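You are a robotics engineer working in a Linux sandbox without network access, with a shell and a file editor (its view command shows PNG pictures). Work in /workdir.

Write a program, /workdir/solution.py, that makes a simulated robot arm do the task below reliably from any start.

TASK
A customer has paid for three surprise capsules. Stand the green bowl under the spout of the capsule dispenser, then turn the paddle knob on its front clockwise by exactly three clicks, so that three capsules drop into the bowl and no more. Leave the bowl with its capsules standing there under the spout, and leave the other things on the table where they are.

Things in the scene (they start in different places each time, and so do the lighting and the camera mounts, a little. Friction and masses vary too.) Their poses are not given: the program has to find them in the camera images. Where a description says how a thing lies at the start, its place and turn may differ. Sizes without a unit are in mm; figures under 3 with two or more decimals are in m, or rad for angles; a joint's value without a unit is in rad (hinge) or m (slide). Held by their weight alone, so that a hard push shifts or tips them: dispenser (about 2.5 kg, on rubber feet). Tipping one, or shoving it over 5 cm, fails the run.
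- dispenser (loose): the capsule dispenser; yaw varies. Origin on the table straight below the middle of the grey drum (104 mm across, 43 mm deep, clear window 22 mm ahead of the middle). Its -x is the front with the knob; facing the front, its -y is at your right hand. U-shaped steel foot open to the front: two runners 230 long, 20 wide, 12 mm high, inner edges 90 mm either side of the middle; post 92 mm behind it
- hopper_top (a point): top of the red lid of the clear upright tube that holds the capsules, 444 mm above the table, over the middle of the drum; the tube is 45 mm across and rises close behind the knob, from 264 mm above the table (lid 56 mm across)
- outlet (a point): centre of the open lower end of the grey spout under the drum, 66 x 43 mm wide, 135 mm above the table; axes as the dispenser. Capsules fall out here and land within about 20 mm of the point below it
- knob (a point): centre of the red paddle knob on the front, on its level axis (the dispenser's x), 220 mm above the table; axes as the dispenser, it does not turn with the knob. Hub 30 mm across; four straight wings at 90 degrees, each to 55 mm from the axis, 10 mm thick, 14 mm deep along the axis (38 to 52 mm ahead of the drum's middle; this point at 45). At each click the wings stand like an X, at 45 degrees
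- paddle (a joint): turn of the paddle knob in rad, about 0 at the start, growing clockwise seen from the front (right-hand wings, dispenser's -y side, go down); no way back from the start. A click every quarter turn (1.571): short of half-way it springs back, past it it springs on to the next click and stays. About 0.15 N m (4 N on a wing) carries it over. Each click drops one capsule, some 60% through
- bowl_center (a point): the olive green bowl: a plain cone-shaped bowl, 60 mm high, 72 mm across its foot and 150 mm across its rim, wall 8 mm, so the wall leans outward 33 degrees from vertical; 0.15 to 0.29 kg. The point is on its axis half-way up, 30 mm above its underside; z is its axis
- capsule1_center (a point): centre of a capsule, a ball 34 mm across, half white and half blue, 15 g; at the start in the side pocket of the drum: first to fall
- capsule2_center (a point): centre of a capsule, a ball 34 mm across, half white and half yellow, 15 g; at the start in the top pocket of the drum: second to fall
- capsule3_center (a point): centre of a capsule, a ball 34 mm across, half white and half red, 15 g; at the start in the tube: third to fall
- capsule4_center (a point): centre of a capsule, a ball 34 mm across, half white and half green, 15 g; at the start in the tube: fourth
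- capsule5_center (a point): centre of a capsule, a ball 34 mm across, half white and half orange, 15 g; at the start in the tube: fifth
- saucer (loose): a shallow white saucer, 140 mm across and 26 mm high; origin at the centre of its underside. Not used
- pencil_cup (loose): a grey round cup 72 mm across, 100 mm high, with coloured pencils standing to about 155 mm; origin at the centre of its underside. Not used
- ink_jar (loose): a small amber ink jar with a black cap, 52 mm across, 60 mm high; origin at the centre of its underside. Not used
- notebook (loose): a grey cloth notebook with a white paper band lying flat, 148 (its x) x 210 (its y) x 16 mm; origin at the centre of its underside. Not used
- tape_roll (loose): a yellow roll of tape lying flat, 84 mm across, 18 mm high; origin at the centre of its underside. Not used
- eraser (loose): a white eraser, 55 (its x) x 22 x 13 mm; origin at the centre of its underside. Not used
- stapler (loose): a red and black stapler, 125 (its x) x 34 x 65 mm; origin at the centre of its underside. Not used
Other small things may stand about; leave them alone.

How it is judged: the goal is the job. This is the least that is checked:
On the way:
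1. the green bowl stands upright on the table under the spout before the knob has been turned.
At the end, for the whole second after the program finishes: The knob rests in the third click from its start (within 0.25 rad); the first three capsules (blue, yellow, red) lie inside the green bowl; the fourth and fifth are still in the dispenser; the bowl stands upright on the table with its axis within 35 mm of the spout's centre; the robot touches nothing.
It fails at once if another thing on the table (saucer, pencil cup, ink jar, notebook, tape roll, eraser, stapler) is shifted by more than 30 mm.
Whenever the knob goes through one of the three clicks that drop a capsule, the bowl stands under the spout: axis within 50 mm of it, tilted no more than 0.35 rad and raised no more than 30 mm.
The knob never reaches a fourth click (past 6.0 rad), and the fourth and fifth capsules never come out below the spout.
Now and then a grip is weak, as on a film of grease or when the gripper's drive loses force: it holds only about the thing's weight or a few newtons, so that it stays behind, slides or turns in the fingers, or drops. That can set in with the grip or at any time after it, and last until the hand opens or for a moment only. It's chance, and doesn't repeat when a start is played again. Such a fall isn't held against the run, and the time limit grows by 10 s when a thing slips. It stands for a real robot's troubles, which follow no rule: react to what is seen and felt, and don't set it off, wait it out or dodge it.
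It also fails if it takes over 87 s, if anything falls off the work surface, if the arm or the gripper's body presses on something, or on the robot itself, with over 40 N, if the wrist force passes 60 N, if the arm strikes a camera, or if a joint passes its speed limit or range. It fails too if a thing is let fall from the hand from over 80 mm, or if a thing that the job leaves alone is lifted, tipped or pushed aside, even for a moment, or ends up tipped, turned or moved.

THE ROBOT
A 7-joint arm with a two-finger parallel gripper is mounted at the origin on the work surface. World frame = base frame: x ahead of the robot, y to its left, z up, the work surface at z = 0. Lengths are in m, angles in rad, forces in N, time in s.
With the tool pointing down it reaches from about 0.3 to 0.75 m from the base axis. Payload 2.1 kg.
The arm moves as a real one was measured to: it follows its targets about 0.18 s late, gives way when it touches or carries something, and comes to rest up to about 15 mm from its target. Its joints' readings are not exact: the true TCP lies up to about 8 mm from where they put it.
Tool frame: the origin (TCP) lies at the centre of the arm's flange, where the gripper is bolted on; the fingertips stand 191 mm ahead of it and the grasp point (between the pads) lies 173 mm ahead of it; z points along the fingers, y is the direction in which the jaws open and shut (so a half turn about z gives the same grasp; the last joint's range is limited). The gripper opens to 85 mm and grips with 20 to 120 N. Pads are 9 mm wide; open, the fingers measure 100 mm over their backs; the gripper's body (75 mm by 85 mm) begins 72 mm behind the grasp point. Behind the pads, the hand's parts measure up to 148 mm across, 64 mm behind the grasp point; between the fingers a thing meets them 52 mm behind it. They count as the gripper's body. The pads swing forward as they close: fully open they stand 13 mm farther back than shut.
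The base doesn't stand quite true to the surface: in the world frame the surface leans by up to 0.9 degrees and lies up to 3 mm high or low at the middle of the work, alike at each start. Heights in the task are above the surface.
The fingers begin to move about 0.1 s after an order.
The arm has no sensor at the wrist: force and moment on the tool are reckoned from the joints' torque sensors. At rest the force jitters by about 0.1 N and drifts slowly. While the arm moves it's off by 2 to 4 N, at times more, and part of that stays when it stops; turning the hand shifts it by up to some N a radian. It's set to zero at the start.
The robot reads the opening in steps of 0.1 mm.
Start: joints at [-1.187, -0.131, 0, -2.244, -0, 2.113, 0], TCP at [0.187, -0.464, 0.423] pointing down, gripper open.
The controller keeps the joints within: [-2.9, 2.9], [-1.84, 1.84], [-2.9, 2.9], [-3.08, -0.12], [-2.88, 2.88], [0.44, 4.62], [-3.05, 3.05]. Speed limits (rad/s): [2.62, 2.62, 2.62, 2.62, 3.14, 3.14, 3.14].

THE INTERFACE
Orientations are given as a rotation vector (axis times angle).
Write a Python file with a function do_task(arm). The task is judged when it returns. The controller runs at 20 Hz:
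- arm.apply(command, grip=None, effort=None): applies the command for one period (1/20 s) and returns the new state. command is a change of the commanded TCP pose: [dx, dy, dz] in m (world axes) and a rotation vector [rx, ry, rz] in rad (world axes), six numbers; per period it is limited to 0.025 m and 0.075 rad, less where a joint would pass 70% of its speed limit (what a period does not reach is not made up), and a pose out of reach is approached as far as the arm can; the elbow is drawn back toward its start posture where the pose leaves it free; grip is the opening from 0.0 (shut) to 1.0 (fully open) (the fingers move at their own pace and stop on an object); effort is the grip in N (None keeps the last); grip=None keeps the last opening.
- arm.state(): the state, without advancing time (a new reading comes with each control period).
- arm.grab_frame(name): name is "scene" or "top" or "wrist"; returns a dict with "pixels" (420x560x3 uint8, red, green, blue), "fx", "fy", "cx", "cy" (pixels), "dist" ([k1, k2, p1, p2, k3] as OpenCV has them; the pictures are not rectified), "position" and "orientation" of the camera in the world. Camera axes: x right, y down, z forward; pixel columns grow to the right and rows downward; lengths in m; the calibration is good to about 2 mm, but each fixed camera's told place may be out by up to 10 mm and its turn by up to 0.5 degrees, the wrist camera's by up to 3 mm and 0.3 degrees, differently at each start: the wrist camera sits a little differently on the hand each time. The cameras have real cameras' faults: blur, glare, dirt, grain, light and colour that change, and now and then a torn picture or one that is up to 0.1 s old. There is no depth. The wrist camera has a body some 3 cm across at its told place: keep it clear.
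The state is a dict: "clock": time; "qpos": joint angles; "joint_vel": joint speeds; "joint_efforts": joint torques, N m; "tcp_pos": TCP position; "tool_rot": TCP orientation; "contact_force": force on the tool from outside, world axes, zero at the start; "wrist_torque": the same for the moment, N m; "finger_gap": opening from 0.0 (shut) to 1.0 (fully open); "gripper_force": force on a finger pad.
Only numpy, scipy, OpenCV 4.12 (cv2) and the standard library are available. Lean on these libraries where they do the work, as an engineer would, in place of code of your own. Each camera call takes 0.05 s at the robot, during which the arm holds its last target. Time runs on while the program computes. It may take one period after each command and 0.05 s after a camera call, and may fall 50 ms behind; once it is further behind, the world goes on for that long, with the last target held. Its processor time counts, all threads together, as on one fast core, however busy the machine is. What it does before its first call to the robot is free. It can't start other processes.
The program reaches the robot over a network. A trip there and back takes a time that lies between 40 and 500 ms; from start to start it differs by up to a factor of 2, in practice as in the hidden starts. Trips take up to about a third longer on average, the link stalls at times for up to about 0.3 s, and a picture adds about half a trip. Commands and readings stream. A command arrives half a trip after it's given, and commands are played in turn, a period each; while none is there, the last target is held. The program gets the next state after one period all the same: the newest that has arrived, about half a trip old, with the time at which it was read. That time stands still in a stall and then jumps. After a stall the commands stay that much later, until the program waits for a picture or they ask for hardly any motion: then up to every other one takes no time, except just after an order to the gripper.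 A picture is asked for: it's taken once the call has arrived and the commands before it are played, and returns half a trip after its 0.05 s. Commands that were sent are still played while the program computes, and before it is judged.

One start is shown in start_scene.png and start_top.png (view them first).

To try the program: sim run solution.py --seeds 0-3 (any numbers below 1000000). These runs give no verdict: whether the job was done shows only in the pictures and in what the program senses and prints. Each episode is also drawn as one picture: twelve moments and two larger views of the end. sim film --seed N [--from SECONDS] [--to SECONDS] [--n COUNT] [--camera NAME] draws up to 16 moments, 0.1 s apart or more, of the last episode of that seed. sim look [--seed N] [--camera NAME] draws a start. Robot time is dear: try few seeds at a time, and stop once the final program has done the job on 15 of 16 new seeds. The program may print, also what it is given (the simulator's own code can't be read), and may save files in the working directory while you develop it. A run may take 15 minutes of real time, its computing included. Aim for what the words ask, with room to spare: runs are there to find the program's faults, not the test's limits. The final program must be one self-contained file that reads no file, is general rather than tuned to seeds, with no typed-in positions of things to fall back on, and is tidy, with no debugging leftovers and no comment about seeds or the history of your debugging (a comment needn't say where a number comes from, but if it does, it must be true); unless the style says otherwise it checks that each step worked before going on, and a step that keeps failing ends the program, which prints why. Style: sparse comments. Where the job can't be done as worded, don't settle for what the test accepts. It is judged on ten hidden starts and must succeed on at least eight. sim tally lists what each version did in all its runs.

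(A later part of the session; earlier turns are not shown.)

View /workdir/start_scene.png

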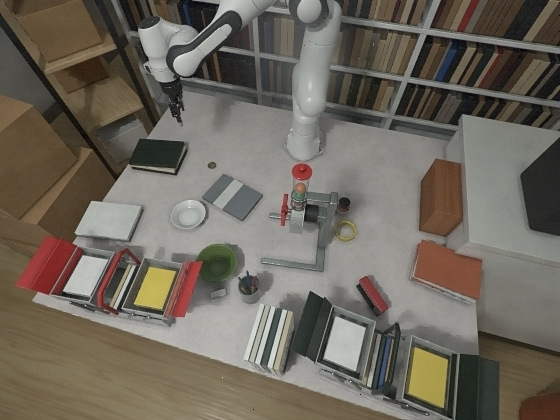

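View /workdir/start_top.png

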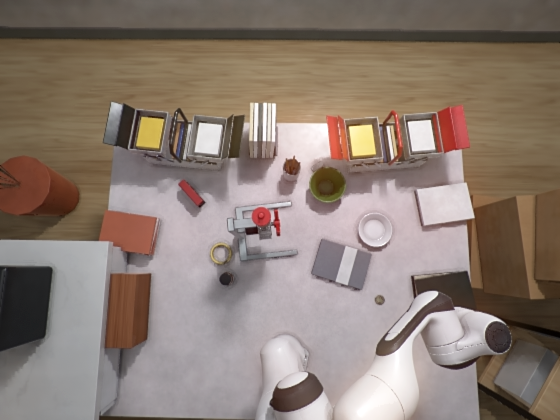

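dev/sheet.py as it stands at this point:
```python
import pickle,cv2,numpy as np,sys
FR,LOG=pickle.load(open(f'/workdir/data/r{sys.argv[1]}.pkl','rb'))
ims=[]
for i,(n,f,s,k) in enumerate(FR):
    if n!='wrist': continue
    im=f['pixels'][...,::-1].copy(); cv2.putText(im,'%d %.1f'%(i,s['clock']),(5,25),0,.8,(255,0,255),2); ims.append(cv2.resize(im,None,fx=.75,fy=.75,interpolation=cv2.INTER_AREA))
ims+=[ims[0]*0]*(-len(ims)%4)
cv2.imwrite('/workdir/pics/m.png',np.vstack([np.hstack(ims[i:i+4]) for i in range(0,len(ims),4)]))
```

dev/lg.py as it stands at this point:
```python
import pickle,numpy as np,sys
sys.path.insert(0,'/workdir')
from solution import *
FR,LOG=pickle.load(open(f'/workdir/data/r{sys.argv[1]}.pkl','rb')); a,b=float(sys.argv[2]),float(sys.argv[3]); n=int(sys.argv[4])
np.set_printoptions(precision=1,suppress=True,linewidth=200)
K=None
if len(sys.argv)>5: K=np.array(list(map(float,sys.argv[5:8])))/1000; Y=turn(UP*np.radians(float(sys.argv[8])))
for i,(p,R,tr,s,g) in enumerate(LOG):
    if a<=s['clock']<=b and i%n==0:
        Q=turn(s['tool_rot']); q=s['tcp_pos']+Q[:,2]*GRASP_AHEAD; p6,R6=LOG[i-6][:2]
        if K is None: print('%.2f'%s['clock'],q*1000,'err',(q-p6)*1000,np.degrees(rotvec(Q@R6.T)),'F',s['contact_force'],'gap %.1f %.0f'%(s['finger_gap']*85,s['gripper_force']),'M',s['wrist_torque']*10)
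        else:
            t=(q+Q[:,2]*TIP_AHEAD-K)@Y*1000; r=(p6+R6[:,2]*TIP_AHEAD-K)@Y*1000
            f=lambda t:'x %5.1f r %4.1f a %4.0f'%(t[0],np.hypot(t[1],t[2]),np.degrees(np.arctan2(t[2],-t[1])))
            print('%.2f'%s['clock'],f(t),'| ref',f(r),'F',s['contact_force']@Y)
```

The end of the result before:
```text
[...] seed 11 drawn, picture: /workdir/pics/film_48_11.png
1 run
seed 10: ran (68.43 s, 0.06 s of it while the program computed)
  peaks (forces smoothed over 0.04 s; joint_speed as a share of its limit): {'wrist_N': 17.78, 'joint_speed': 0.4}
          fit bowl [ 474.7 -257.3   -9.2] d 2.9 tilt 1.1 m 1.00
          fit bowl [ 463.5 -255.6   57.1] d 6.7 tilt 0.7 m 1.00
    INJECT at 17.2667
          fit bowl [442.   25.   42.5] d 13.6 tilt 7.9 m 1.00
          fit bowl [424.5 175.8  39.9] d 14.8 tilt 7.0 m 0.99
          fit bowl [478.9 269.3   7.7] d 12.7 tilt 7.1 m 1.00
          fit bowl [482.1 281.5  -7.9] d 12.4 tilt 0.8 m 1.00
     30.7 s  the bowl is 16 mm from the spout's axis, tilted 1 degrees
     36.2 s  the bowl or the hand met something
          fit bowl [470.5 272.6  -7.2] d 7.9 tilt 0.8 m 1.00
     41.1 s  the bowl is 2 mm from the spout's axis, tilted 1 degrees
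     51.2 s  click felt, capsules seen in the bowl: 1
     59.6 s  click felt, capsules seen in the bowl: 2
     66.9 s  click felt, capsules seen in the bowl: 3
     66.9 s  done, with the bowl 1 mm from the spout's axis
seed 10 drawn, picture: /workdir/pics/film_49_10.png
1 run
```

```bash
cd /workdir; cp data/i12.pkl data/r912.pkl; cp data/i10.pkl data/r910.pkl; cp data/i11.pkl data/r911.pkl; python3 dev/sheet.py 912; python3 dev/lg.py 910 33 37.5 3 | cut -c1-110; echo; python3 dev/lg.py 910 24.5 28.5 3 | cut -c1-110; echo; python3 dev/lg.py 911 27.5 31.5 3 | cut -c1-110;echo; python3 dev/lg.py 911 10.8 14.5 2 | cut -c1-110; grep "fit knob" /tmp/o.txt | head -3; sim film --seed 10 --from 34 --to 37 --n 8 --camera wrist
```

View /workdir/pics/m.png

```text
33.12 [443.1 205.   82.8] err [-1.7 -0.2 -0.4] [-0.3 -0.   0.2] F [-0.8 -1.4 -0.5] gap 32.0 0 M [-5.8  2.5  1.
33.28 [445.2 205.6  84.1] err [-1.2 -2.8  6.4] [-0.2 -0.2  0.2] F [-2.  -0.8 -0.3] gap 32.0 0 M [-6.5  3.5 -0.
33.44 [452.1 210.   84.4] err [ 3.  -3.9 16.4] [ 0.1 -0.5  0.2] F [-0.6 -1.9  0.1] gap 32.0 0 M [-5.6  2.6  2.
33.58 [457.1 214.8  77.7] err [ 4.7 -5.4 20.6] [ 0.1 -0.4 -0. ] F [-3.3 -5.9  1.6] gap 32.0 0 M [-8.9  6.7  6.
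33.72 [459.1 218.1  66.7] err [ 4.  -7.7 19.3] [ 0.1 -0.1 -0.2] F [ 0.2 -1.4 -1.2] gap 32.0 0 M [-5.5  1.7  2.
33.89 [463.3 226.3  53.5] err [ 6.6 -2.6 11.6] [ 0.3  0.1 -0.2] F [ 0.5 -0.8  0.3] gap 32.0 0 M [-6.6  4.5  2.
34.04 [463.5 229.9  44.9] err [6.7 0.8 3.4] [ 0.3  0.3 -0.3] F [-0.9 -0.5 -0.7] gap 32.0 0 M [-6.3  3.   0.4]
34.19 [462.  230.5  41.8] err [5.2 1.4 0.3] [ 0.3  0.4 -0.4] F [-0.1 -0.3  0.5] gap 32.0 0 M [-7.3  4.9  0.4]
34.33 [461.8 230.9  41.8] err [5.1 1.8 0.3] [ 0.3  0.3 -0.4] F [ 0.3 -1.4  0.7] gap 32.0 0 M [-7.3  5.3  2.8]
34.49 [461.6 231.5  41.8] err [4.8 2.3 0.3] [ 0.3  0.1 -0.4] F [-0.  -2.4 -0.1] gap 32.0 0 M [-6.2  3.5  4.4]
34.63 [461.4 231.8  41.8] err [4.7 2.7 0.3] [ 0.3  0.  -0.4] F [ 0.4 -1.9 -0.6] gap 32.0 0 M [-5.9  2.6  3.9]
34.79 [461.3 232.   41.8] err [4.6 2.8 0.3] [ 0.3 -0.1 -0.4] F [ 0.1 -1.6 -0.2] gap 32.0 0 M [-6.2  3.3  2.9]
34.94 [461.4 231.9  41.7] err [4.6 2.8 0.2] [ 0.3 -0.2 -0.4] F [ 0.1 -1.2  0. ] gap 29.5 0 M [-6.5  3.9  2.4]
35.08 [461.4 231.5  41.6] err [4.6 2.4 0.1] [ 0.2 -0.3 -0.4] F [-0.8 -2.2 -0.7] gap 9.9 1 M [-9.1  4.3  2. ]
35.24 [460.9 231.5  41.2] err [ 4.1  2.3 -0.3] [ 0.1 -0.3 -0.3] F [-4.  -2.8  5.5] gap 4.2 67 M [1.6 6.1 5.9]
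35.39 [460.9 231.5  41.2] err [ 4.1  2.4 -0.3] [ 0.1 -0.3 -0.3] F [-5.  -3.3  6.4] gap 4.2 67 M [1.5 7.  6.1]
35.54 [460.9 231.5  41.2] err [ 4.1  2.4 -0.3] [ 0.  -0.4 -0.3] F [-5.2 -3.3  6.5] gap 4.2 67 M [1.9 7.7 6.6]
35.69 [460.9 231.5  41.2] err [ 3.9  2.6 -0.1] [-0.3 -0.6 -0.3] F [-4.7 -3.   6.3] gap 4.2 67 M [2.3 7.2 6.7]
35.83 [461.  231.4  41.2] err [ 3.8  2.8 -0.2] [-0.2 -0.7 -0.3] F [-2.9 -1.3  3.3] gap 4.2 67 M [-4.1  7.8  4.
35.98 [461.3 230.1  41.1] err [ 4.1  1.5 -4.7] [ 0.4 -0.5 -0.1] F [-0.6  0.8  0.3] gap 4.1 67 M [-3.   1.9  0.
36.12 [459.1 227.8  41.9] err [  1.9  -0.8 -11.6] [ 0.3 -0.2 -0. ] F [ 0.9 -0.1 -1.7] gap 4.1 67 M [-10.4   5.
36.29 [451.8 223.7  45.7] err [ -5.3  -4.9 -16.5] [-0.1  0.5  0. ] F [-1.2 -1.2 -3. ] gap 4.1 67 M [-10.8   5.
36.44 [449.6 222.5  54.2] err [ -7.6  -6.1 -15.7] [-0.2  0.7  0.1] F [-0.2 -2.6 -2.8] gap 4.1 67 M [-10.1   4.
36.59 [449.5 221.8  63.6] err [-7.7 -6.8 -8.2] [-0.4  0.6  0.1] F [-0.4 -0.4 -2.1] gap 4.1 67 M [-10.7   5.   
36.73 [449.7 222.1  68.5] err [-7.5 -6.5 -3.3] [-0.3  0.4  0.2] F [ 0.6 -0.8 -1.9] gap 4.1 67 M [-10.2   5.   
36.89 [448.9 221.7  68.3] err [-8.2 -6.8 -3. ] [-0.4  0.4  0.2] F [ 0.1 -1.5 -1.5] gap 4.1 67 M [-11.3   6.4  
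37.04 [448.6 221.4  68. ] err [-8.6 -7.1 -1. ] [-0.4  0.5  0.2] F [ 0.3 -0.9 -1.3] gap 4.1 67 M [-11.6   6.9  
37.17 [448.1 221.1  66.6] err [-9.1 -7.5  1.4] [-0.4  0.5  0.1] F [-0.6 -0.6 -1.3] gap 4.1 67 M [-11.5   6.7  
37.34 [447.5 220.9  62.1] err [-9.7 -7.7  1.5] [-0.4  0.6  0. ] F [-0.6 -0.5 -2.5] gap 4.1 67 M [-10.6   4.7  
37.49 [447.4 221.   57.2] err [-9.7 -7.6  1.5] [-0.4  0.6  0. ] F [-0.6 -0.9 -2.9] gap 4.1 67 M [-10.1   3.9  

24.59 [444.2 194.4  68.9] err [-3.3 -7.2  1.5] [0.  0.1 0.1] F [-0.3 -1.6 -2.9] gap 2.1 67 M [-10.9   2.6   2.
24.73 [448.8 202.9  65.6] err [-3.  -6.1  1. ] [0.  0.  0.1] F [-1.1 -0.5 -0.8] gap 2.1 67 M [-9.7  3.1 -1. ]
24.88 [452.6 208.8  65.2] err [-1.7 -4.5  2.3] [ 0.2 -0.1  0. ] F [-1.  -2.3 -1. ] gap 2.1 67 M [-9.5  3.9  2.
25.43 [454.1 212.7  65.3] err [-0.8 -1.6  2.8] [ 0.2 -0.3 -0.1] F [-0.5 -1.9 -1.5] gap 2.1 67 M [-9.6  2.7  2.
25.57 [454.1 212.7  65.3] err [-0.7 -1.6  2.8] [ 0.2 -0.3 -0.1] F [-0.4 -2.  -1.5] gap 2.1 67 M [-9.3  2.8  2.
25.73 [454.1 212.7  65.3] err [-0.8 -1.6  2.8] [ 0.2 -0.3 -0.1] F [-0.5 -2.  -1.5] gap 2.1 67 M [-9.5  2.8  2.
25.88 [454.1 212.8  65.3] err [-0.8 -1.4  2.8] [ 0.2 -0.3 -0.1] F [-0.5 -2.  -1.3] gap 2.1 67 M [-9.5  2.5  1.
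26.03 [454.1 213.2  65.4] err [-0.8 -1.1  2.8] [ 0.2 -0.3 -0.1] F [-0.5 -1.8 -1.1] gap 2.1 67 M [-9.8  2.7  1.
26.18 [454.2 213.7  65.4] err [-0.7 -0.5  2.8] [ 0.2 -0.3 -0.1] F [ 0.4 -2.1 -0.9] gap 2.1 67 M [-9.5  2.4  2.
26.27 [454.3 213.9  65.4] err [-0.5 -0.3  2.8] [ 0.2 -0.3 -0.1] F [ 0.2 -2.5 -0.9] gap 2.1 67 M [-9.1  2.6  2.
26.48 [454.7 214.   65.2] err [-0.2 -0.2  2.6] [ 0.2 -0.3 -0.1] F [-0.1 -2.8 -0.2] gap 2.1 67 M [-8.6  3.   3.
26.63 [454.8 214.   65.1] err [-0.1 -0.2  4.8] [ 0.1 -0.3 -0.1] F [ 0.1 -2.9  0.1] gap 2.1 67 M [-8.3  3.3  3.
26.78 [455.3 214.3  64.5] err [0.4 0.  9.7] [ 0.2 -0.3 -0.2] F [-0.5 -3.4  1.8] gap 2.1 67 M [-7.2  3.5  3. ]
26.93 [456.8 213.8  62.9] err [ 2.  -0.4 14.6] [ 0.4 -0.5 -0.4] F [-2.6 -6.   5.8] gap 2.1 68 M [-3.9  6.2  5.
27.07 [458.5 212.8  61.1] err [ 3.6 -1.5 18.3] [ 0.6 -0.7 -0.6] F [-4.3 -6.2  9.6] gap 2.1 68 M [-0.3  7.9  4.
27.22 [459.8 212.4  60.3] err [ 4.9 -1.8 19.7] [ 0.9 -1.  -0.8] F [-4.  -7.4 14. ] gap 2.1 69 M [ 0.4 10.3  6.
27.38 [460.2 212.4  60.2] err [ 5.3 -1.9 19.6] [ 1.  -1.2 -0.9] F [-6.4 -7.7 14.8] gap 2.1 69 M [ 2.5 14.   9.
27.53 [460.2 212.3  60.2] err [ 5.3 -1.9 19.6] [ 1.1 -1.2 -0.9] F [-6.6 -7.2 14.8] gap 2.1 69 M [ 2.8 14.4  9.
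27.68 [460.2 212.3  60.1] err [ 5.3 -1.9 19.6] [ 1.1 -1.2 -0.9] F [-4.4 -4.8 10.3] gap 2.7 56 M [ 1.2 10.7  7.
27.82 [457.4 214.6  53.2] err [ 2.5  0.4 12.6] [ 0.9 -0.6 -0.6] F [-0.3 -0.8 -0.4] gap 22.9 0 M [-6.5  1.9  1.
27.98 [454.2 216.4  42.5] err [-0.6  2.2  2. ] [ 0.6  0.2 -0.3] F [-0.  -0.2 -0.2] gap 32.0 0 M [-7.7  2.9  0.
28.12 [454.6 216.8  39.3] err [-0.3  2.5 -1.3] [ 0.5  0.4 -0.2] F [ 0.6 -0.3  0.1] gap 32.0 0 M [-7.9  3.   1.
28.28 [455.8 216.9  39.7] err [ 1.   2.6 -0.8] [ 0.5  0.3 -0.2] F [ 0.6 -1.1  0.4] gap 32.0 0 M [-7.6  3.1  2.
28.43 [456.3 216.9  39.9] err [ 1.5  3.2 -1.3] [ 0.6  0.3 -0.3] F [ 0.3 -0.2 -0.1] gap 32.0 0 M [-7.1  2.2  0.

27.62 [356.5  36.   95.7] err [ 0.8 -3.2  0.6] [-0.3 -0.1  0.1] F [ 1.2 -3.8 -2.2] gap 2.2 70 M [-11.7   0.7  
27.77 [359.6  46.6  91.8] err [ 0.4 -3.2  0.5] [-0.3  0.1 -0.2] F [ 0.6 -1.1 -2.6] gap 2.2 70 M [-12.    0.8  
27.92 [362.3  58.2  87.4] err [-0.9 -3.9  0.5] [-0.2  0.2 -0.3] F [-0.  -1.4 -1.5] gap 2.2 70 M [-12.   -0.2  
28.07 [364.7  72.2  82. ] err [-2.8 -3.2 -0.3] [-0.3  0.3 -0.3] F [ 1.3 -0.8 -1.2] gap 2.2 70 M [-12.1  -0.3  
28.23 [367.9  85.1  77.5] err [-4.  -3.6 -0. ] [-0.3  0.3 -0.2] F [ 0.8 -1.9 -1.2] gap 2.2 70 M [-11.9  -0.2  
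28.38 [373.2  97.5  73.9] err [-2.9 -3.9  0.9] [-0.2  0.3 -0.2] F [ 1.  -1.2 -3. ] gap 2.2 70 M [-11.9   0.8  
28.52 [377.4 108.2  70.4] err [-2.3 -4.5  1.3] [-0.2  0.3 -0.1] F [ 1.1 -0.2 -1.1] gap 2.2 70 M [-12.1  -0.4  
28.67 [380.9 117.7  67.1] err [-1.8 -4.   1.3] [-0.1  0.3 -0.1] F [ 1.1 -1.6 -2.4] gap 2.2 70 M [-11.8   0.5  
28.81 [383.1 124.2  64.9] err [-1.5 -3.5  1.2] [-0.   0.2 -0.1] F [ 1.7 -2.1 -1.8] gap 2.2 70 M [-11.8   0.2  
28.98 [384.3 127.9  63.7] err [-1.  -1.9  0.8] [ 0.   0.2 -0.1] F [ 0.2 -3.4 -0.9] gap 2.2 70 M [-11.6  -0.6  
29.42 [384.6 129.1  63.7] err [-0.8 -0.8  0.7] [ 0.   0.2 -0.1] F [ 0.  -3.1 -1.1] gap 2.2 70 M [-11.7  -0.5  
29.56 [384.6 129.1  63.6] err [-0.7 -0.7  0.7] [ 0.   0.2 -0.1] F [-0.1 -3.1 -0.9] gap 2.2 70 M [-11.8  -0.4  
29.72 [384.6 129.4  63.6] err [-0.7 -0.4  0.7] [ 0.   0.2 -0.1] F [-0.1 -3.  -1.3] gap 2.2 70 M [-11.8  -0.3  
29.87 [384.6 129.9  63.6] err [-0.7  0.   0.7] [-0.   0.2 -0.1] F [ 0.5 -2.6 -1.4] gap 2.2 70 M [-11.7   0.   
30.02 [385.  130.4  62.5] err [-0.3  0.5  1.8] [-0.   0.2 -0.1] F [ 0.5 -1.2 -1.3] gap 2.2 70 M [-11.8  -0.   
30.17 [385.4 130.9  58.3] err [0.1 1.  3.1] [-0.   0.1 -0.1] F [-0.4 -1.7 -1.9] gap 2.2 70 M [-11.7   0.1  -1.
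30.32 [385.8 130.1  55.3] err [0.5 0.2 6.6] [ 0.2 -0.  -0.1] F [-5.  -6.2 10.7] gap 2.2 71 M [ 3.1 15.7 10.8]
30.47 [385.8 129.8  55.1] err [ 0.4 -0.  11.9] [ 0.4 -0.2  0. ] F [-4.4 -5.9 11.8] gap 2.2 71 M [ 3.8 16.1 11.
30.62 [385.7 129.7  55. ] err [ 0.4 -0.2 14. ] [ 0.6 -0.3  0. ] F [-4.4 -5.5 11.7] gap 2.2 71 M [ 3.5 17.1 12.
30.77 [385.7 129.7  55. ] err [ 0.4 -0.2 14. ] [ 0.6 -0.3  0. ] F [-4.5 -5.4 11.6] gap 2.2 71 M [ 3.2 17.4 12.
30.92 [385.7 129.8  54.9] err [ 0.4 -0.1 13.9] [ 0.6 -0.3  0. ] F [-1.7 -3.9  7.1] gap 4.8 24 M [-2.3  9.6  7.
31.07 [386.2 130.7  50.8] err [0.9 0.9 9.9] [ 0.4 -0.2 -0.2] F [ 1.  -2.4  0.4] gap 26.8 0 M [-8.1 -0.4 -1.3]
31.22 [385.6 131.2  46.1] err [0.2 1.3 5.2] [ 0.3  0.  -0.2] F [ 0.9 -1.9 -1.3] gap 32.0 0 M [-8.2  0.5 -0.9]
31.37 [385.7 131.2  44.5] err [0.4 1.3 3.6] [ 0.3  0.1 -0.1] F [ 0.2 -1.6 -0.5] gap 32.0 0 M [-8.2 -0.2 -1. ]

10.88 [ 494.9 -105.8   41.5] err [-0.2  0.3 -1.5] [0.  0.1 0.1] F [-1.9 -1.9  6.2] gap 4.3 66 M [5.1 4.4 4.2]
10.97 [ 495.  -105.6   41.7] err [-0.1  0.4 -1.3] [0.  0.1 0.1] F [-1.1 -2.2  3.1] gap 4.3 65 M [0.  5.8 4. ]
11.07 [ 495.  -104.6   42.2] err [-0.2  1.4 -0.8] [0.2 0.  0.3] F [-2.  -1.7  6.9] gap 4.2 65 M [5.8 6.8 6.3]
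11.19 [ 495.2 -104.    42.3] err [ 0.1  2.  -0.6] [ 0.2 -0.   0.3] F [ 0.8 -1.5 -0.9] gap 6.5 7 M [-7.2  2.6  
11.29 [ 495.4 -104.2   42.3] err [ 0.3  1.8 -0.7] [ 0.1 -0.   0.3] F [ 1.5 -2.3 -0.1] gap 6.5 5 M [-6.7  3.  -
11.38 [ 495.4 -104.3   42.4] err [ 0.3  1.7 -0.5] [ 0.1 -0.1  0.3] F [ 2.  -1.  -0.4] gap 6.5 5 M [-4.8  1.8 -
11.48 [ 494.7 -104.7   42.8] err [-0.4  1.7  0.3] [-0.  -0.   0.2] F [ 2.1 -1.8 -0.4] gap 6.4 6 M [-4.8  1.4 -
11.58 [ 493.7 -105.5   43.4] err [-1.5  1.   0.4] [0.2 0.1 0.1] F [ 1.4 -1.1 -1.1] gap 6.4 6 M [-4.5  1.5 -1.1
11.68 [ 493.3 -106.2   44.7] err [-1.9  0.2 -2.3] [ 0.3  0.1 -0. ] F [ 1.2 -1.5 -1.3] gap 6.3 6 M [-9.4  2.3 -
11.79 [ 493.6 -107.9   50. ] err [-1.6 -1.4 -4.1] [ 0.3  0.  -0.1] F [ 1.2 -1.7 -0.6] gap 6.1 6 M [-10.4   2. 
11.88 [ 493.8 -109.1   57.4] err [-1.3 -2.6 -5.6] [ 0.2 -0.  -0.1] F [ 2.  -2.4 -2.8] gap 5.8 6 M [-10.2   3.6
11.99 [ 494.4 -110.1   68.8] err [-0.8 -3.6 -4.1] [ 0.2 -0.1 -0.1] F [ 1.7 -1.4 -0.2] gap 5.3 6 M [-10.1   2. 
12.09 [ 495.1 -110.3   80.1] err [-0.1 -3.9 -2.3] [ 0.2 -0.2 -0.1] F [ 0.5 -2.5 -0.8] gap 4.8 6 M [-8.7  2.4 -
12.19 [ 495.8 -110.4   90.6] err [ 0.6 -4.   0.1] [ 0.1 -0.3 -0.1] F [ 1.  -3.   0.3] gap 0.0 0 M [-6.5  1.9 -
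12.29 [ 496.3 -109.6   98.4] err [ 1.1 -3.1  2.1] [ 0.1 -0.4 -0.1] F [ 1.  -1.6 -0.2] gap 0.0 0 M [-6.4  2.2 -
12.39 [ 496.5 -109.5  101.1] err [ 1.3 -3.   4.9] [ 0.1 -0.4 -0.1] F [ 1.9 -2.1  0.4] gap 0.0 0 M [-6.8  2.  -
12.78 [ 493.8 -108.1   99.3] err [-1.3 -1.7  3.1] [ 0.2 -0.1 -0.1] F [ 1.5 -2.1 -1.7] gap 0.0 0 M [-7.   2.8 -
12.89 [ 493.8 -108.1   99.3] err [-1.3 -1.7  3.1] [ 0.2 -0.1 -0.1] F [ 1.5 -1.7 -1.6] gap 0.0 0 M [-7.   2.8 -
12.97 [ 493.8 -108.1   99.3] err [-1.3 -1.7  3. ] [ 0.2 -0.1 -0.1] F [ 1.6 -1.5 -1.9] gap 0.0 0 M [-7.   2.8 -
13.40 [ 493.8 -108.1   99.3] err [-1.3 -1.7  3.1] [ 0.2 -0.1 -0.1] F [ 1.5 -1.4 -1.8] gap 0.0 0 M [-7.   2.8 -
13.50 [ 493.8 -108.1   99.3] err [-1.3 -1.7  3.1] [ 0.2 -0.1 -0.1] F [ 1.6 -1.4 -1.7] gap 0.0 0 M [-6.9  2.8 -
13.60 [ 493.8 -108.1   99.3] err [-1.3 -1.7  3.1] [ 0.2 -0.1 -0.1] F [ 1.3 -1.5 -1.8] gap 0.0 0 M [-6.9  2.9 -
13.70 [ 493.8 -108.1   99.3] err [-1.3 -1.7  3.1] [ 0.2 -0.1 -0.1] F [ 1.4 -1.5 -1.9] gap 0.0 0 M [-7.   2.8 -
13.80 [ 493.8 -108.1   99.3] err [-1.3 -1.7  3. ] [ 0.2 -0.1 -0.1] F [ 1.4 -1.5 -2. ] gap 0.0 0 M [-7.1  2.9 -
13.90 [ 493.8 -108.1   99.3] err [-1.3 -1.7  3.1] [ 0.2 -0.1 -0.1] F [ 1.4 -1.5 -2.1] gap 0.0 0 M [-7.   2.8 -
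13.98 [ 493.8 -108.1   99.3] err [-1.3 -1.7  3.1] [ 0.2 -0.1 -0.1] F [ 1.4 -1.5 -2.1] gap 8.4 0 M [-6.8  2.9 -
14.08 [ 493.8 -108.1   99.3] err [-1.3 -1.7  3.1] [ 0.2 -0.1 -0.1] F [ 1.4 -1.5 -1.9] gap 23.4 0 M [-7.   2.8 
14.20 [ 493.8 -108.1   99.3] err [-1.3 -1.7  3.1] [ 0.2 -0.1 -0.1] F [ 1.4 -1.4 -1.8] gap 32.0 0 M [-7.1  2.8 
14.30 [ 493.8 -108.1   99.3] err [-1.3 -1.7  3. ] [ 0.2 -0.1 -0.1] F [ 1.3 -1.3 -1.9] gap 32.0 0 M [-7.2  2.8 
14.40 [ 493.8 -108.1   99.3] err [-1.3 -1.7  3. ] [ 0.2 -0.1 -0.1] F [ 1.3 -1.4 -1.8] gap 32.0 0 M [-7.   2.8 
14.50 [ 493.8 -108.2   99.3] err [-1.3 -1.7  3. ] [ 0.2 -0.1 -0.1] F [ 1.3 -1.5 -1.6] gap 32.0 0 M [-7.   2.8 
          fit knob [447.6 231.8 215.6] d 1.5 tilt 0.9 m 0.93
          fit knob [447.7 231.4 215.9] d 0.5 tilt 0.9 m 0.93
          fit knob [448.  232.1 215.2] d 1.0 tilt 2.7 m 0.95
picture: /workdir/pics/part_2_10.png
```

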